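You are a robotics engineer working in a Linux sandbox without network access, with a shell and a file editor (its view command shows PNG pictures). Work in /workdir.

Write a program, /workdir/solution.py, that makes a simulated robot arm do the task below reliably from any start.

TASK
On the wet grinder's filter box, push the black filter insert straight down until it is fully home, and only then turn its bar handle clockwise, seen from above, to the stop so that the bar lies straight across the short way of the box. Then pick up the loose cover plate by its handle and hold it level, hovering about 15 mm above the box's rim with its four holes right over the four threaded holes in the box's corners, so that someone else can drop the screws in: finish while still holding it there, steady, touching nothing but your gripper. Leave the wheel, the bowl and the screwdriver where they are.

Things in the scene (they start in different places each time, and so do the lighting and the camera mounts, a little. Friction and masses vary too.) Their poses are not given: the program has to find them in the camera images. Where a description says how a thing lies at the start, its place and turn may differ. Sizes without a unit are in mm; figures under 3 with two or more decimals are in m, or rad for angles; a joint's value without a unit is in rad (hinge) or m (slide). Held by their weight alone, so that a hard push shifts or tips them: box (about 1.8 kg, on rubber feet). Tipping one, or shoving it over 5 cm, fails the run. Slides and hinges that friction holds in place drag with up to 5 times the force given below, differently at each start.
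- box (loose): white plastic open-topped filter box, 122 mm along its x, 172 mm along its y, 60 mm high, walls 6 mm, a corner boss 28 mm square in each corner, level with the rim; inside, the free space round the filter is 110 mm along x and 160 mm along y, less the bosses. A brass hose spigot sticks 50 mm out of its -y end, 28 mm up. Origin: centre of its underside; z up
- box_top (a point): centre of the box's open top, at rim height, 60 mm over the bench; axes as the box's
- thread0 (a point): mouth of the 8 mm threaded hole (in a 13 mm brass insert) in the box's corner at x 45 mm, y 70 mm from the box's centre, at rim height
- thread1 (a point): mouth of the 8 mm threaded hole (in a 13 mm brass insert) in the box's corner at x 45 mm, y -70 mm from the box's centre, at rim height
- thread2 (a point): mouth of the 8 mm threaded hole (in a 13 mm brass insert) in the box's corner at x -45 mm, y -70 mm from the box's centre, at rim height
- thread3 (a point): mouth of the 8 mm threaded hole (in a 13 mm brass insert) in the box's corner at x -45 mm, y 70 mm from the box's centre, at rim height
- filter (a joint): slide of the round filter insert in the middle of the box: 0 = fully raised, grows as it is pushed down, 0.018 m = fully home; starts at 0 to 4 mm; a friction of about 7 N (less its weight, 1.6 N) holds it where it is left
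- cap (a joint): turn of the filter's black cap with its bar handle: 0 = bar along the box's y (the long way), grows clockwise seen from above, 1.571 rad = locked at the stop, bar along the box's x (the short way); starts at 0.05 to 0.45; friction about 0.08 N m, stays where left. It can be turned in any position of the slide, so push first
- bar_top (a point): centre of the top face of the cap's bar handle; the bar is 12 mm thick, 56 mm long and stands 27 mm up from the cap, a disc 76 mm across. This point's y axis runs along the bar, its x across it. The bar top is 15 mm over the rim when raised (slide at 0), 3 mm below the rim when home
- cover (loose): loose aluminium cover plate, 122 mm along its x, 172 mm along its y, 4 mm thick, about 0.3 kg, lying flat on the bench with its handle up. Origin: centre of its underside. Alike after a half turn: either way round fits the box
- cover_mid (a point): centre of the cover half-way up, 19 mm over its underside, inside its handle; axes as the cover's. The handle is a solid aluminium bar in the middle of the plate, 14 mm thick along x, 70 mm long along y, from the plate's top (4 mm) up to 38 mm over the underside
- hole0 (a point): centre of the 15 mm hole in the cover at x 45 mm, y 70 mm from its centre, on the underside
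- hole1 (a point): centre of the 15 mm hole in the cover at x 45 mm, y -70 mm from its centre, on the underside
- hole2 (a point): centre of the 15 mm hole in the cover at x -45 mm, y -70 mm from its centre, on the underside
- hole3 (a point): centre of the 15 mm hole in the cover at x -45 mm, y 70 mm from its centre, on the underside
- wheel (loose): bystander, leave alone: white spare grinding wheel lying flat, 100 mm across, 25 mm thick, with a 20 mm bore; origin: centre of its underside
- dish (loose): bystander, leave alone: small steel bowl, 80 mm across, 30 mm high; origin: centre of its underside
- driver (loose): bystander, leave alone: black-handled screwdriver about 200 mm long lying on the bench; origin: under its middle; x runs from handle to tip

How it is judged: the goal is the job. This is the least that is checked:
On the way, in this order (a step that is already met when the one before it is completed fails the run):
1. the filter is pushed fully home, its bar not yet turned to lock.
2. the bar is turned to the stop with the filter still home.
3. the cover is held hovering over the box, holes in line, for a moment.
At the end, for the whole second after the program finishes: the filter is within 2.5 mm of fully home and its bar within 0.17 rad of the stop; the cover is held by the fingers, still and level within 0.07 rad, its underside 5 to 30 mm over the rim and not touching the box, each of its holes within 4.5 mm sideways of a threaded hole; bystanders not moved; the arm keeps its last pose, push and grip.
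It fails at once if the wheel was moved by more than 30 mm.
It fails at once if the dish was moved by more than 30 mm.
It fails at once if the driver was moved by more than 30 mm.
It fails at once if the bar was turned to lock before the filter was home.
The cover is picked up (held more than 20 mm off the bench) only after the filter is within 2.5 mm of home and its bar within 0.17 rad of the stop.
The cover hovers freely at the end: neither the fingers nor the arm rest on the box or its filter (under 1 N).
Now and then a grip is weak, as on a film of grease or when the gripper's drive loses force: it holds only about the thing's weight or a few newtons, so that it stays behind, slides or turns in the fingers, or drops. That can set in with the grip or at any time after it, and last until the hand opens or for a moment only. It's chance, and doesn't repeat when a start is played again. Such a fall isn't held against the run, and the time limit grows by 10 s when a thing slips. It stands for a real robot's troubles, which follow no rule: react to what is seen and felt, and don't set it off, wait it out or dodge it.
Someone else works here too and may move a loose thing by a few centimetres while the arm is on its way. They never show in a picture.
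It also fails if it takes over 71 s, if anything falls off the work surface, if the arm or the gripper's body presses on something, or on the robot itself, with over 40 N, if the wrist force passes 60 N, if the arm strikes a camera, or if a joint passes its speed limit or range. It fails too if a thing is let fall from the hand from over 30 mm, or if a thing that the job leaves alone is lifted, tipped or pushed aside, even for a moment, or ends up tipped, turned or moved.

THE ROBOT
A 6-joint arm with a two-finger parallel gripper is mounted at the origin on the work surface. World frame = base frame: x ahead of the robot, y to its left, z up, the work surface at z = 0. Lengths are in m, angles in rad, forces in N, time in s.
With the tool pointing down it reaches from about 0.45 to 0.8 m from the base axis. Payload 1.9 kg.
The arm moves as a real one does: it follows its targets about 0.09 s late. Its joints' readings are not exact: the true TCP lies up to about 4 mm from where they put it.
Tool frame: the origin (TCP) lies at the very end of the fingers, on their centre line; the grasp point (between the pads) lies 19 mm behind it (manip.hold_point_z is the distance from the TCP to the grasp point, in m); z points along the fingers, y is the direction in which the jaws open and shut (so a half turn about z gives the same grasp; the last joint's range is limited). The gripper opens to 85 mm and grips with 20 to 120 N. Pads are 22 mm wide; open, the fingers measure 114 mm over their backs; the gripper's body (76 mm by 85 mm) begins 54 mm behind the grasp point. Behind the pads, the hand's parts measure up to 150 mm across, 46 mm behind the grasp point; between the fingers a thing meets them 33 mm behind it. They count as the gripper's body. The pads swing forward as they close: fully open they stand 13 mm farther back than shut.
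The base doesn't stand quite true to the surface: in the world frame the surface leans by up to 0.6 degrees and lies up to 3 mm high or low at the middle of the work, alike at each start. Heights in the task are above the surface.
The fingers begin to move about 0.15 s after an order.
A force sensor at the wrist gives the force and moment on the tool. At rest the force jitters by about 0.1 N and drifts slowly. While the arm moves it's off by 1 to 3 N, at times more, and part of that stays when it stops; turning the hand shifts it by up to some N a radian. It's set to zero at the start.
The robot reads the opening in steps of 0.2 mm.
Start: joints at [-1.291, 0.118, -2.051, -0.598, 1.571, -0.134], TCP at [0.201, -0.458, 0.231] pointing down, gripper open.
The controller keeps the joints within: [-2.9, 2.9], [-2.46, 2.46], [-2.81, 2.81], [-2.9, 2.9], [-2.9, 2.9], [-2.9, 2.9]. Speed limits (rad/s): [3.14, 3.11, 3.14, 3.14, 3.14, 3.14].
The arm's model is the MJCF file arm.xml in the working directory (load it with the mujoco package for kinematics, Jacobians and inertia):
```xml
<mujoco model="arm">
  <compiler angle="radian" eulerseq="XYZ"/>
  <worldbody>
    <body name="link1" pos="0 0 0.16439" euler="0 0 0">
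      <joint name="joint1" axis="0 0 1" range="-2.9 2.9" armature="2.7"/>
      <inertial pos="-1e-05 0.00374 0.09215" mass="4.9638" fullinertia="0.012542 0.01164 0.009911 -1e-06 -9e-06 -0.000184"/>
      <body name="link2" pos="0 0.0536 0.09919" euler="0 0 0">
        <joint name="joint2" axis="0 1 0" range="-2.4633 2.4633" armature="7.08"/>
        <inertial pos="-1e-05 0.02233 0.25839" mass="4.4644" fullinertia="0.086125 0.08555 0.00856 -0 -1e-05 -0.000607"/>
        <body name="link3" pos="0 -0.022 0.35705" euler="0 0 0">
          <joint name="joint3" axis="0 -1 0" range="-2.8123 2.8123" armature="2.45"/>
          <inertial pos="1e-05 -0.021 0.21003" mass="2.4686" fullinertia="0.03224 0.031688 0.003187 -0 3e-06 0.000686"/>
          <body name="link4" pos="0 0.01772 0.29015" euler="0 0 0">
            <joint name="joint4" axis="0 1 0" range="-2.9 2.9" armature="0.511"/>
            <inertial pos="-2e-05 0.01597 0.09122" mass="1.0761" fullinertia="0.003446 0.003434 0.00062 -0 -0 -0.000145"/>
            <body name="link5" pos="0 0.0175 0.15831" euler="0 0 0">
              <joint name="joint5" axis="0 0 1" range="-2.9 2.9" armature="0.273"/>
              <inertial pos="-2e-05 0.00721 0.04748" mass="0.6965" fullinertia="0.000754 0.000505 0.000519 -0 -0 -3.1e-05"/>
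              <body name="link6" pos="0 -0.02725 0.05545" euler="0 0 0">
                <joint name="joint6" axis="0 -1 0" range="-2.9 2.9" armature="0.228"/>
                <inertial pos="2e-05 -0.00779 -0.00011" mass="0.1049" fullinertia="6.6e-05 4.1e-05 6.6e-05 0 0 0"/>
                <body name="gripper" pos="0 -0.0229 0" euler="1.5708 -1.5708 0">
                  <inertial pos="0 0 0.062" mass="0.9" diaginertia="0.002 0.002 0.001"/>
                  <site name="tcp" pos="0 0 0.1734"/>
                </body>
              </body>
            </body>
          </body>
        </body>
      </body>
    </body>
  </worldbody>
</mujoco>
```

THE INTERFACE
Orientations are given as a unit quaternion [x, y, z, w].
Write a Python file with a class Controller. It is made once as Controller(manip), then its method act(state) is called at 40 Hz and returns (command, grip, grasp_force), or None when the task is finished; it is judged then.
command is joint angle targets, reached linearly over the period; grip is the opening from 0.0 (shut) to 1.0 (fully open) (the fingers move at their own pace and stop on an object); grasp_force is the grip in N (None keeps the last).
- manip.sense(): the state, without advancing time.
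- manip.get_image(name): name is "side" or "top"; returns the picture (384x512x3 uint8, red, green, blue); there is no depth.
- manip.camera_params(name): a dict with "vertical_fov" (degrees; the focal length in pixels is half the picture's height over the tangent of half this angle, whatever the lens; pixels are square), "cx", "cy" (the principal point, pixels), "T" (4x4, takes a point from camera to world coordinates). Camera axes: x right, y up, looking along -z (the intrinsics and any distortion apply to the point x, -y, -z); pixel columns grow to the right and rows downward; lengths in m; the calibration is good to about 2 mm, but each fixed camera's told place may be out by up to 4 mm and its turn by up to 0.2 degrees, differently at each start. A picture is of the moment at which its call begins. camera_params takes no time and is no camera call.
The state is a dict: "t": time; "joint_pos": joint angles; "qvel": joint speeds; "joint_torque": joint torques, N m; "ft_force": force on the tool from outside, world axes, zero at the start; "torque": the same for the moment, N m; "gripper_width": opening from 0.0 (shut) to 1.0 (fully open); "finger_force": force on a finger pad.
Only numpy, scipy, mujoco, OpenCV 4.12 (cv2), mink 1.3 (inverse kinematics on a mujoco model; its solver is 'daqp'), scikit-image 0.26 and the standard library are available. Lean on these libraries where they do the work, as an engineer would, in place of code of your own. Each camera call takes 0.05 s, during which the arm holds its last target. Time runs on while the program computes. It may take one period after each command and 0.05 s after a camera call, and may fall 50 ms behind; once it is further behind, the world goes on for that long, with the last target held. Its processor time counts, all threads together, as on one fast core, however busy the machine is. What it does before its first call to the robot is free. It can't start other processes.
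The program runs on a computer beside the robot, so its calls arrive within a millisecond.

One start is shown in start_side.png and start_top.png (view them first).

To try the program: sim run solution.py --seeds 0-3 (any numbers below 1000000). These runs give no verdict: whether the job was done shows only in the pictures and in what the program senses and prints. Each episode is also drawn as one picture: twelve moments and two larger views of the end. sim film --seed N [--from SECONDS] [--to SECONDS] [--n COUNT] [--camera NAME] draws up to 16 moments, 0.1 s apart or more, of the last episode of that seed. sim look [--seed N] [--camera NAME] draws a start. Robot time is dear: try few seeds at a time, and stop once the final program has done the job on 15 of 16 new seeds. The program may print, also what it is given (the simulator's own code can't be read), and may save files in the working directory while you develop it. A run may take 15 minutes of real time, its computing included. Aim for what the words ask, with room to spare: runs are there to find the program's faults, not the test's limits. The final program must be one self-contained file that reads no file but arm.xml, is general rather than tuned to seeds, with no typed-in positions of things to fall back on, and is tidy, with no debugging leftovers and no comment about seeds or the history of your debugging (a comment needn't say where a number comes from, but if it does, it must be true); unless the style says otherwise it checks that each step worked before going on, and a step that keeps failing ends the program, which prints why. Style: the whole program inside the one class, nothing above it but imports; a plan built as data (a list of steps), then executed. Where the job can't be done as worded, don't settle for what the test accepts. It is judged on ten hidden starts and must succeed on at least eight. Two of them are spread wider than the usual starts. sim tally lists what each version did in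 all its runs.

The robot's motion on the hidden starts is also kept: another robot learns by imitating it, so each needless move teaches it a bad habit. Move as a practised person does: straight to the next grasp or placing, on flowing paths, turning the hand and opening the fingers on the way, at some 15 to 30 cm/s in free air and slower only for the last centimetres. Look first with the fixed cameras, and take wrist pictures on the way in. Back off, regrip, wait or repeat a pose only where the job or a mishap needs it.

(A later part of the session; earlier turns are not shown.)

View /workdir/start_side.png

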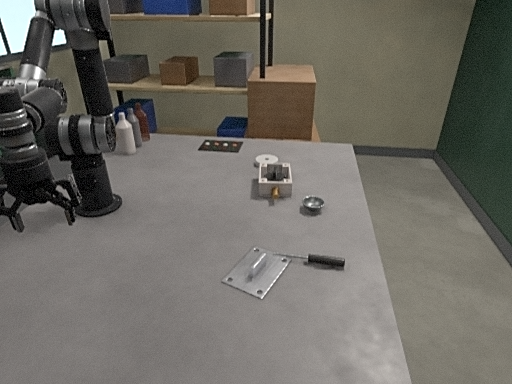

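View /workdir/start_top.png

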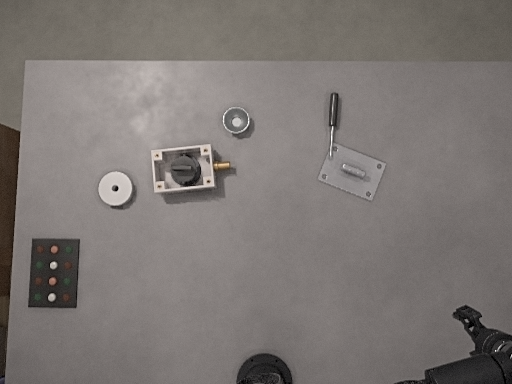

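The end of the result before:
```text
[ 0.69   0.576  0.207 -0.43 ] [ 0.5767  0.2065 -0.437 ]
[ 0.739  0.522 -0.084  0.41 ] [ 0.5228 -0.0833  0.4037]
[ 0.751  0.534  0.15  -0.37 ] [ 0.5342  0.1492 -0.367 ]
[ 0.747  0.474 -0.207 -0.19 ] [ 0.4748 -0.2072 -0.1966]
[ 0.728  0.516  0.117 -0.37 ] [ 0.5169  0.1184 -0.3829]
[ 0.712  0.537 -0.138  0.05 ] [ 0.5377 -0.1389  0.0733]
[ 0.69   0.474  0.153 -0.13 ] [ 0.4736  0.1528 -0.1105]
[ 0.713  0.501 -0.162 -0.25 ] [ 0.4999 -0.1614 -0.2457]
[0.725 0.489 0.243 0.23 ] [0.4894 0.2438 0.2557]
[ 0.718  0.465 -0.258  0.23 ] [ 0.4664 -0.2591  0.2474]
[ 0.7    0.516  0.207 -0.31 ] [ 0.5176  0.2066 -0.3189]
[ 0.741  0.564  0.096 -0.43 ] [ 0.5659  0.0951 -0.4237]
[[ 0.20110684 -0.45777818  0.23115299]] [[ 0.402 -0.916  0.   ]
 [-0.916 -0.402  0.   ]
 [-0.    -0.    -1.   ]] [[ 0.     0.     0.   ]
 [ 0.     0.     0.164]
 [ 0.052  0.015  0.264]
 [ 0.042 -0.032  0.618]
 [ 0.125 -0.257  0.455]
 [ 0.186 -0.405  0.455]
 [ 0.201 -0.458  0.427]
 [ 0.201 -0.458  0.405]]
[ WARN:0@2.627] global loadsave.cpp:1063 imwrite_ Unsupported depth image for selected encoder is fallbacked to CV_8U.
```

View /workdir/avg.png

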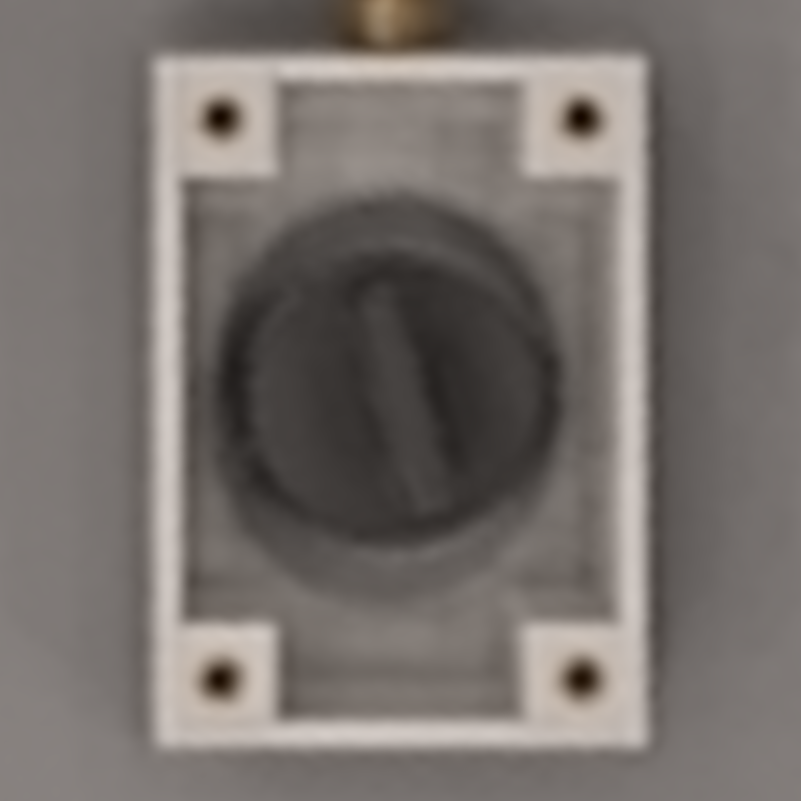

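```bash
cd /workdir; python -c "
import mujoco,mink;print(mujoco.__version__,mujoco.mj_multiRay.__doc__);help(mink.solve_ik)" | head -50
```

```text
3.10.0 mj_multiRay(m: mujoco._structs.MjModel, d: mujoco._structs.MjData, pnt: typing.Annotated[numpy.typing.NDArray[numpy.float64], "[3, 1]"], vec: typing.Annotated[numpy.typing.NDArray[numpy.float64], "[m, 1]"], geomgroup: typing.Annotated[numpy.typing.NDArray[numpy.uint8], "[6, 1]"] | None, flg_static: bool, bodyexclude: typing.SupportsInt | typing.SupportsIndex, geomid: typing.Annotated[numpy.typing.NDArray[numpy.int32], "[m, 1]", "flags.writeable"], dist: typing.Annotated[numpy.typing.NDArray[numpy.float64], "[m, 1]", "flags.writeable"], normal: typing.Annotated[numpy.typing.NDArray[numpy.float64], "[m, 1]", "flags.writeable"] | None, nray: typing.SupportsInt | typing.SupportsIndex, cutoff: typing.SupportsFloat | typing.SupportsIndex) -> None

Intersect multiple rays emanating from a single point, compute normals if given. Similar semantics to mj_ray, but vec, normal and dist are arrays. Geoms further than cutoff are ignored.

Help on function solve_ik in module mink.solve_ik:

solve_ik(
    configuration: mink.configuration.Configuration,
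    tasks: Sequence[mink.tasks.task.BaseTask],
    dt: float,
    solver: str,
    damping: float = 1e-12,
    safety_break: bool = False,
    limits: Optional[Sequence[mink.limits.limit.Limit]] = None,
    constraints: Optional[Sequence[mink.tasks.task.Task]] = None,
    **kwargs
) -> numpy.ndarray
    Solve the differential inverse kinematics problem.

    Computes a velocity tangent to the current robot configuration. The computed
    velocity satisfies at (weighted) best the set of provided kinematic tasks.

    Args:
        configuration: Robot configuration.
        tasks: List of kinematic tasks.
        dt: Integration timestep in [s].
        solver: Backend quadratic programming (QP) solver.
        damping: Levenberg-Marquardt damping applied to all tasks. Higher values
            improve numerical stability but slow down task convergence. This
            value applies to all dofs, including floating-base coordinates.
        safety_break: If True, stop execution and raise an exception if
            the current configuration is outside limits. If False, print a
            warning and continue execution.
        limits: List of limits to enforce. Set to empty list to disable. If None,
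            defaults to a configuration limit.
        constraints: List of tasks to enforce as equality constraints. These tasks
            will be satisfied exactly rather than in a least-squares sense.
        kwargs: Keyword arguments to forward to the backend QP solver.

    Raises:
        NotWithinConfigurationLimits: If the current configuration is outside
            the joint limits and `safety_break` is True.
        NoSolutionFound: If the QP solver fails to find a solution.

    Returns:
        Velocity :math:`v` in tangent space.
```

```bash
cd /workdir; cat > solution.py <<'E'
import cv2
import mink
import mujoco
import numpy as np
from scipy.spatial.transform import Rotation


class Controller:
    """Push the filter home, lock it, then hold the cover over the box.

    A pose is (x, y, z, yaw, tilt about world x, tilt about world y). The hand's yaw is the
    heading of the tool's x axis, which lies along a gripped bar.

    The steps are generators, resumed once a period. They queue smooth strokes, which act()
    adds up and plays, so that looking and thinking go on while the arm moves.
    """

    class Failed(Exception):
        """A step did not work; the text says why."""

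    DT = 0.025
    ATTEMPTS = 4
    CAMERAS = ("top", "side")

    # The things (m, rad).
    HALF = np.array([0.061, 0.086])
    HOLE = np.array([0.045, 0.070])
    RIM = 0.060
    CAP_HOME = 0.030
    STROKE = 0.018
    BAR_HEIGHT = 0.027
    BAR_THICK = 0.012
    PLATE = 0.004
    HANDLE_TOP = 0.038
    HANDLE_THICK = 0.014
    HOVER = 0.015

    # The hand.
    JAW = 0.085
    APPROACH_GAP = 0.042
    GRIP_FORCE = 70.0
    SPEED = 0.28
    TURN_SPEED = 1.5
    RAMP = 0.4

    def __init__(self, manip):
        cv2.setNumThreads(1)
        self.manip = manip
        self.arm = mink.Configuration(mujoco.MjModel.from_xml_path("arm.xml"))
        self.ik_task = mink.FrameTask("tcp", "site", position_cost=1.0, orientation_cost=0.3)
        self.ik_limits = [mink.ConfigurationLimit(self.arm.model)]
        self.scene = self._build_scene()
        self.scene_data = mujoco.MjData(self.scene)
        self.edges = {"box": self._box_edges(), "cover": self._cover_edges()}
        self.things = {}
        self.cameras = {name: manip.camera_params(name) for name in self.CAMERAS}
        self.pixel_shift = {name: np.zeros(2) for name in self.CAMERAS}

    # ------------------------------------------------------------------ geometry

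    @staticmethod
    def _rotation(pose):
        tilt = Rotation.from_rotvec([pose[4], pose[5], 0.0])
        return tilt * Rotation.from_rotvec([0.0, 0.0, pose[3]])

    def _to_world(self, pose, points):
        return self._rotation(pose).apply(points) + pose[:3]

    def _project(self, camera, points):
        params = self.cameras[camera]
        focal = 192 / np.tan(np.radians(params["vertical_fov"]) / 2)
        local = (points - params["T"][:3, 3]) @ params["T"][:3, :3]
        centre = np.array([params["cx"], params["cy"]]) + self.pixel_shift[camera]
        return centre + local[..., :2] / local[..., 2:] * [-focal, focal]

    # ------------------------------------------------------------------ models for vision

    def _build_scene(self):
        """The arm and both things as rough solids, to tell what hides what."""
        spec = mujoco.MjSpec.from_file("arm.xml")
        kind = mujoco.mjtGeom
        for link, radius in zip(range(1, 7), (0.07, 0.065, 0.055, 0.05, 0.05, 0.045)):
            body = spec.body(f"link{link}")
            body.add_geom(type=kind.mjGEOM_CAPSULE, size=[radius, 0, 0],
                          fromto=[0, 0, 0, *body.first_body().pos])
        hand = spec.body("gripper")
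        hand.add_geom(type=kind.mjGEOM_BOX, pos=[0, 0, 0.05], size=[0.04, 0.045, 0.05])
        hand.add_geom(type=kind.mjGEOM_BOX, pos=[0, 0, 0.10], size=[0.02, 0.068, 0.03])
        hand.add_geom(type=kind.mjGEOM_BOX, pos=[0, 0, 0.15], size=[0.014, 0.036, 0.024])

        box = spec.worldbody.add_body(name="box", mocap=True)
        up = self.RIM / 2
        for s in (-1, 1):
            box.add_geom(type=kind.mjGEOM_BOX, pos=[s * 0.058, 0, up], size=[0.003, 0.086, up])
            box.add_geom(type=kind.mjGEOM_BOX, pos=[0, s * 0.083, up], size=[0.061, 0.003, up])
        box.add_geom(type=kind.mjGEOM_BOX, pos=[0, -0.111, 0.028], size=[0.013, 0.025, 0.013])
        box.add_geom(type=kind.mjGEOM_CYLINDER, pos=[0, 0, 0.036], size=[0.028, 0.036, 0])
        cover = spec.worldbody.add_body(name="cover", mocap=True)
        for size in ([*self.HALF, self.PLATE / 2], [0.009, 0.037, self.HANDLE_TOP / 2]):
            cover.add_geom(type=kind.mjGEOM_BOX, pos=[0, 0, size[2]], size=size)
        return spec.compile()

    @staticmethod
    def _outline(corners, height, polarity):
        """Short edge pieces along a line drawn in one quarter of a thing, mirrored to all four.

        A row is: middle (3), half its length as a vector (3), polarity. Polarity is 1 where
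        the left side, seen from above, is the brighter one, and 0 where either may be.
        """
        rows = []
        for a, b in zip(np.array(corners[:-1]), np.array(corners[1:])):
            count = max(1, round(np.linalg.norm(b - a) / 0.016))
            half = (b - a) / (2 * count)
            for i in range(count):
                for mirror in np.array([[1, 1], [1, -1], [-1, -1], [-1, 1]]):
                    rows.append([*(a + (2 * i + 1) * half) * mirror, height,
                                 *half * mirror * mirror.prod(), 0.0, polarity])
        return np.array(rows)

    def _holes(self, radius, height):
        turn = -np.pi / 6 - np.arange(7) * np.pi / 3
        ring = self.HOLE + radius / np.cos(np.pi / 6) * np.c_[np.cos(turn), np.sin(turn)]
        return self._outline(ring, height, 1)

    def _box_edges(self):
        x, y = self.HALF
        outside = [(x, 0), (x, y), (0, y)]
        inside = [(0, 0.080), (0.031, 0.080), (0.031, 0.056), (0.055, 0.056), (0.055, 0)]
        upright = [[sx * x, sy * y, z, 0, 0, 0.008, 0]
                   for sx in (-1, 1) for sy in (-1, 1) for z in (0.014, 0.031, 0.048)]
        return np.vstack([self._outline(outside, self.RIM, 1), self._outline(inside, self.RIM, 1),
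                          self._holes(0.005, self.RIM), self._outline(outside, 0.0, 0), upright])

    def _cover_edges(self):
        x, y = self.HALF
        return np.vstack([self._outline([(x, 0), (x, y), (0, y)], self.PLATE, 0),
                          self._holes(0.007, self.PLATE)])

    # ------------------------------------------------------------------ vision

    def _visible(self, camera, joints, things, points):
        """Which points the camera sees, with the arm and the things placed as given."""
        model, data = self.scene, self.scene_data
        data.qpos[:] = joints
        data.mocap_pos[:] = [0.0, 0.0, -1.0]
        for name, pose in things.items():
            index = model.body(name).mocapid[0]
            data.mocap_pos[index] = pose[:3]
            data.mocap_quat[index] = np.roll(self._rotation(pose).as_quat(), 1)
        mujoco.mj_kinematics(model, data)
        eye = self.cameras[camera]["T"][:3, 3].copy()
        length = np.linalg.norm(points - eye, axis=1)
        rays = (points - eye) / length[:, None]
        geom, hit = np.zeros(len(rays), np.int32), np.zeros(len(rays))
        mujoco.mj_multiRay(model, data, eye, rays.ravel(), None, True, -1, geom, hit, None,
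                           len(rays), 10.0)
        return (hit < 0) | (hit > length - 0.003)

    def _sample(self, view, pixels):
        return cv2.remap(view["image"], pixels.astype(np.float32), None, cv2.INTER_CUBIC,
                         borderMode=cv2.BORDER_REPLICATE)

    def _search(self, name, views, centre, reach, yaws):
        """Slide the thing's top face over the pictures; return the best pose and its score."""
        cell, margin = 0.003, 37
        edges = self.edges[name]
        face = edges[:, 2].max()
        edges = edges[edges[:, 2] == face]
        counts = np.round(np.asarray(reach) / cell).astype(int)
        xs, ys = (centre[i] + cell * np.arange(-n - margin, n + margin + 1)
                  for i, n in enumerate(counts))
        grid = np.stack(np.broadcast_arrays(xs[None], ys[:, None], centre[2] + face), -1)

        # Two channels of edge direction with its sign, and two without (the angle doubled).
        field = 0.0
        for view in views:
            flat = self._sample(view, self._project(view["camera"], grid))
            flat = cv2.GaussianBlur(flat, (0, 0), 0.6)
            gy, gx = np.gradient(flat)
            slope = (gx + 1j * gy) / np.sqrt(gx ** 2 + gy ** 2 + 0.03 ** 2)
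            field = field + np.stack([slope, slope ** 2], -1).astype(np.complex64).view(np.float32)

        along = np.linspace(-0.85, 0.85, 7)[:, None]
        points = (edges[:, 0] + 1j * edges[:, 1]) + along * (edges[:, 3] + 1j * edges[:, 4])
        left = 1j * (edges[:, 3] + 1j * edges[:, 4])
        weight = np.abs(left) / np.abs(left).sum() / len(along) / len(views)
        best = (-np.inf, None)
        for i, yaw in enumerate(yaws):
            turn = np.exp(1j * yaw)
            normal = left * turn / np.abs(left)
            value = weight[:, None] * np.c_[normal * edges[:, 6], normal ** 2 * (1 - edges[:, 6])]
            spot = np.round(points * turn / cell)
            template = np.zeros((2 * margin + 1, 2 * margin + 1, 2), np.complex64)
            np.add.at(template, (spot.imag.astype(int) + margin, spot.real.astype(int) + margin), value)
            scores = cv2.matchTemplate(field, template.view(np.float32), cv2.TM_CCORR)
            _, score, _, (col, row) = cv2.minMaxLoc(scores)
            if score > best[0]:
                best = (score, np.array([xs[col + margin], ys[row + margin], centre[2], yaw, 0, 0]))
            if (i + 1) % max(1, 250000 // field[..., 0].size) == 0:
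                yield
        return best[1], best[0]

    def _measure_edges(self, name, view, pose, shift, span):
        """How far each visible edge piece lies, in pixels, from where the pose puts it."""
        camera, edges = view["camera"], self.edges[name]
        middle = self._to_world(pose, edges[:, :3])
        seen = self._visible(camera, view["joints"], {**self.things, name: pose}, middle)
        edges, middle = edges[seen], middle[seen]
        if len(edges) == 0:
            return np.zeros((0, 6)), np.zeros((0, 2)), np.zeros(0), np.zeros(0)
        pixel = self._project(camera, middle)
        half = self._project(camera, self._to_world(pose, edges[:, :3] + edges[:, 3:6])) - pixel
        length = np.linalg.norm(half, axis=1) + 1e-9
        normal = np.c_[half[:, 1], -half[:, 0]] / length[:, None]

        step = 0.25
        across = np.arange(-span - 1, span + 1.01, step)
        along = np.linspace(-0.8, 0.8, 5)
        spots = (pixel[:, None, None] + shift + along[:, None, None] * half[:, None, None]
                 + across[:, None] * normal[:, None, None])
        profile = self._sample(view, spots.reshape(len(edges), -1, 2))
        profile = profile.reshape(len(edges), len(along), -1).mean(1)
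        rise = profile[:, 6:] - profile[:, :-6]
        rise = np.where(edges[:, 6:] > 0, np.maximum(rise, 0), np.abs(rise))
        across = across[3:-3]
        is_peak = (rise[:, 1:-1] >= rise[:, :-2]) & (rise[:, 1:-1] > rise[:, 2:])
        merit = is_peak * rise[:, 1:-1] * np.exp(-0.5 * (across[1:-1] / (0.6 * span)) ** 2)
        row, peak = np.arange(len(edges)), merit.argmax(1) + 1
        before, top, after = rise[row, peak - 1], rise[row, peak], rise[row, peak + 1]
        offset = across[peak] + step * np.clip(
            0.5 * (after - before) / np.maximum(2 * top - before - after, 1e-9), -1, 1)
        strength = (merit.max(1) > 0) * top ** 2 / (top ** 2 + 0.08 ** 2)

        moved = [self._project(camera, self._to_world(pose + 1e-5 * unit, edges[:, :3]))
                 for unit in np.eye(6)]
        jacobian = np.einsum("kni,ni->nk", (np.array(moved) - pixel) / 1e-5, normal)
        return jacobian, normal, offset, strength

    def _fit(self, name, views, guess, spread, shift_spread):
        """Fit the thing's edges to the pictures, starting from a pose known to within spread.

        Each camera's calibration may be off by a pixel shift of about shift_spread. Returns the
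        pose, these shifts, the share of visible edge pieces that agree, and the pose's spread.
        """
        prior = np.r_[guess, np.zeros(4)]
        stiffness = 1 / np.r_[spread, [shift_spread] * 4] ** 2
        x = prior.copy()
        for span in (3.0, 2.0, 1.5, 1.5):
            rows, offsets, strengths = [], [], []
            for view in views:
                at = 6 + 2 * self.CAMERAS.index(view["camera"])
                jacobian, normal, offset, strength = self._measure_edges(
                    name, view, x[:6], x[at:at + 2], span)
                block = np.c_[jacobian, np.zeros((len(offset), 4))]
                block[:, at:at + 2] = normal
                rows.append(block), offsets.append(offset), strengths.append(strength)
            rows, offset, strength = np.vstack(rows), np.hstack(offsets), np.hstack(strengths)
            change = np.zeros(10)
            for scale in span * np.array([1.0, 0.6, 0.4, 0.4]):
                agree = strength / (1 + ((offset - rows @ change) / scale) ** 2)
                weighted = rows.T * agree / 0.8 ** 2
                information = weighted @ rows + np.diag(stiffness)
                change = np.linalg.solve(information, weighted @ offset + stiffness * (prior - x))
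            x += change
            yield
        support = agree.sum() / max(len(agree), 20)
        return x[:6], x[6:].reshape(2, 2), support, np.sqrt(np.diag(np.linalg.inv(information)))[:6]

    def _bar_turn(self, views, box):
        """The cap's turn: the one along which the picture of the bar is most sharply striped."""
        along, across = np.meshgrid(np.linspace(-0.024, 0.024, 17), np.linspace(-0.012, 0.012, 17))
        top = self.CAP_HOME + self.STROKE + self.BAR_HEIGHT - 0.002
        points = np.stack([across, along, np.full_like(along, top)], -1).reshape(-1, 3)
        turns = np.arange(-0.05, 0.56, 0.03)
        sharpness = np.zeros(len(turns))
        for i, turn in enumerate(turns):
            world = self._to_world(box - [0, 0, 0, turn, 0, 0], points).reshape(17, 17, 3)
            for view in views:
                profile = self._sample(view, self._project(view["camera"], world)).mean(1)
                sharpness[i] += np.sum(np.diff(profile) ** 2)
        return float(np.clip(turns[sharpness.argmax()], 0.05, 0.45))
E
cat > t1.py <<'E'
import pickle,glob,time,numpy as np,cv2
from solution import Controller
np.set_printoptions(precision=4,suppress=True,linewidth=200)
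def run(g):
    try:
        while True: next(g)
    except StopIteration as e: return e.value
q0=np.array([-1.291, 0.118, -2.051, -0.598, 1.571, -0.134])
def mk(cam,im,q): return dict(camera=cam,joints=q,image=np.log(im.astype('f4').mean(2)+20),raw=im)
def draw(c,v,name,pose,sh=np.zeros(2),S=5,W=38):
    e=c.edges[name];P=c._to_world(pose,e[:,:3]);vis=c._visible(v['camera'],v['joints'],{**c.things,name:pose},P)
    u=c._project(v['camera'],c._to_world(pose,np.array([[0,0,.02]])))[0].astype(int)-W
    im=cv2.resize(cv2.getRectSubPix(v['raw'],(2*W+1,2*W+1),(float(u[0]+W),float(u[1]+W))),None,fx=S,fy=S,interpolation=cv2.INTER_CUBIC)
    for p in (c._project(v['camera'],P[vis])+sh-u+.5)*S-.5: cv2.circle(im,tuple(np.round(p).astype(int)),1,(255,0,0),-1)
    return im
if __name__=='__main__':
  O={'box':[],'cover':[]}
  for f in sorted(glob.glob('data/p_*.pkl')):
    d=pickle.load(open(f,'rb'))
    class M: camera_params=staticmethod(lambda n:d[n][0])
    c=Controller(M);V=[mk(n,d[n][1][0],q0) for n in c.CAMERAS]
    for name in('box','cover'):
        t=time.process_time();p,s=run(c._search(name,V[:1],[.56,0,0],[.2,.4],np.arange(-1.57,1.57,.06)));t1=time.process_time()
        q,sh,sup,sd=run(c._fit(name,V,p,[.01,.01,.003,.1,.004,.004],1.3 if name=='box' else .4));t2=time.process_time()
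        print(name,p[[0,1,3]],round(s,2),q,sh.ravel().round(2),round(sup,2),round(t1-t,3),round(t2-t1,3))
        O[name]+=[draw(c,v,name,q,s_,4,42) for v,s_ in zip(V,sh)]
        c.things[name]=q
        if name=='box':
            for n,s_ in zip(c.CAMERAS,sh):c.pixel_shift[n]+=s_
            print('   bar',c._bar_turn(V,q),c._bar_turn(V[:1],q),c._bar_turn(V[1:],q))
  for n,I in O.items(): cv2.imwrite(f'o_{n}.png',np.vstack([np.hstack(I[i:i+6]) for i in range(0,24,6)])[...,::-1])
E
OMP_NUM_THREADS=1 python t1.py
```

```text
box [ 0.575  0.207 -0.43 ] 0.94 [ 0.5745  0.2064  0.0012 -0.4382  0.0008 -0.    ] [ 0.02 -0.69 -0.78 -0.26] 0.62 0.408 0.012
   bar 0.34 0.34 0.25
cover [ 0.518 -0.036  0.29 ] 0.9 [ 0.517  -0.0353 -0.0011  0.2896  0.0026  0.0009] [-0.1  -0.05 -0.07  0.03] 0.8 0.401 0.007
box [ 0.521 -0.084  0.41 ] 0.93 [ 0.5243 -0.086  -0.0016  0.4047  0.0021  0.0011] [-0.83  0.6   0.65  1.19] 0.72 0.428 0.011
   bar 0.34 0.34 0.34
cover [ 0.569  0.231 -1.51 ] 0.72 [ 0.5685  0.2311  0.0004 -1.5012 -0.0002  0.0001] [ 0.03 -0.06 -0.1  -0.14] 0.63 0.415 0.008
box [ 0.533  0.15  -0.37 ] 0.94 [ 0.5329  0.1488  0.001  -0.3672  0.0019 -0.0002] [-0.25 -0.32 -0.44 -0.17] 0.65 0.427 0.009
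   bar 0.25 0.27999999999999997 0.25
cover [ 0.62  -0.126 -1.21 ] 0.77 [ 0.6212 -0.1256 -0.0008 -1.2361  0.0022 -0.0001] [-0.13  0.11  0.1  -0.01] 0.77 0.412 0.007
box [ 0.473 -0.207 -0.19 ] 0.92 [ 0.4744 -0.2078 -0.0009 -0.1927  0.0015 -0.001 ] [-0.1  -0.12  0.05 -0.18] 0.68 0.418 0.009
   bar 0.27999999999999997 0.34 0.27999999999999997
cover [ 0.476  0.303 -1.03 ] 0.92 [ 0.4763  0.3023  0.0025 -1.0161  0.0004 -0.0005] [ 0.02 -0.11 -0.15 -0.17] 0.85 0.405 0.008
box [ 0.515  0.117 -0.37 ] 0.9 [ 0.5164  0.1178  0.0001 -0.3815  0.0022 -0.0004] [-0.3  -0.14 -0.08 -0.5 ] 0.64 0.409 0.009
   bar 0.39999999999999997 0.39999999999999997 0.45
cover [ 0.518 -0.195 -0.55 ] 0.92 [ 0.52   -0.1948 -0.0026 -0.5561  0.0011  0.0005] [-0.04  0.32  0.29  0.1 ] 0.79 0.401 0.009
box [ 0.539 -0.138  0.05 ] 0.93 [ 0.5382 -0.1381 -0.0009  0.0742  0.0003  0.0005] [0.35 0.15 0.23 0.42] 0.71 0.401 0.01
   bar 0.22000000000000003 0.22000000000000003 0.22000000000000003
cover [0.5   0.159 1.37 ] 0.87 [ 0.501   0.1594  0.0002  1.3838 -0.0002  0.0019] [ 0.02  0.24  0.29 -0.01] 0.75 0.409 0.008
box [ 0.473  0.153 -0.13 ] 0.93 [ 0.4744  0.1531 -0.0001 -0.1127  0.002   0.0001] [ 0.05  0.3   0.7  -0.64] 0.69 0.403 0.009
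   bar 0.05 0.06999999999999999 0.05
cover [ 0.569 -0.27  -1.15 ] 0.86 [ 0.5688 -0.2711 -0.0016 -1.1294  0.0005 -0.0002] [0.04 0.05 0.04 0.03] 0.75 0.386 0.007
box [ 0.5   -0.162 -0.25 ] 0.93 [ 0.4987 -0.1605 -0.0008 -0.2459  0.0001 -0.0011] [ 0.41 -0.52 -0.27 -0.35] 0.7 0.396 0.01
   bar 0.13 0.06999999999999999 0.15999999999999998
cover [0.515 0.312 1.25 ] 0.89 [ 0.5155  0.3127 -0.0014  1.261   0.001   0.0011] [-0.1  -0.02 -0.03  0.16] 0.65 0.414 0.008
box [0.488 0.243 0.23 ] 0.91 [ 0.4885  0.2431  0.0012  0.2546  0.0011 -0.0002] [-0.24 -0.28 -0.31  0.16] 0.67 0.403 0.01
   bar 0.13 0.15999999999999998 0.13
cover [ 0.521 -0.219  0.59 ] 0.83 [ 0.5227 -0.221  -0.003   0.5599  0.0012  0.0018] [-0.06  0.18  0.14  0.13] 0.8 0.413 0.008
box [ 0.467 -0.258  0.23 ] 0.9 [ 0.4633 -0.2597 -0.0015  0.2506  0.0014  0.0009] [-0.18 -1.06 -1.73  0.27] 0.71 0.412 0.01
   bar 0.22000000000000003 0.27999999999999997 0.19
cover [ 0.575  0.168 -0.97 ] 0.8 [ 0.5758  0.1665  0.002  -0.9468  0.0004 -0.0002] [ 0.09  0.04  0.06 -0.22] 0.86 0.394 0.008
box [ 0.518  0.207 -0.31 ] 0.93 [ 0.5168  0.2074  0.0016 -0.3197  0.001   0.0003] [ 0.35 -0.2  -0.28 -1.54] 0.65 0.394 0.009
   bar 0.37 0.37 0.31
cover [ 0.473 -0.261  0.83 ] 0.91 [ 0.473  -0.2618 -0.0019  0.8506  0.0015  0.002 ] [-0.03  0.1   0.03 -0.  ] 0.82 0.393 0.008
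box [ 0.566  0.096 -0.43 ] 0.92 [ 0.5667  0.0951  0.0011 -0.4234  0.0017 -0.0005] [-0.01  0.35  0.78 -0.8 ] 0.68 0.408 0.009
   bar 0.22000000000000003 0.22000000000000003 0.06999999999999999
cover [ 0.503 -0.219  1.49 ] 0.76 [ 0.5027 -0.2196 -0.002   1.4703  0.0011 -0.0002] [-0.08  0.09  0.06  0.07] 0.77 0.399 0.008
```

View /workdir/o_box.png

View /workdir/o_cover.png

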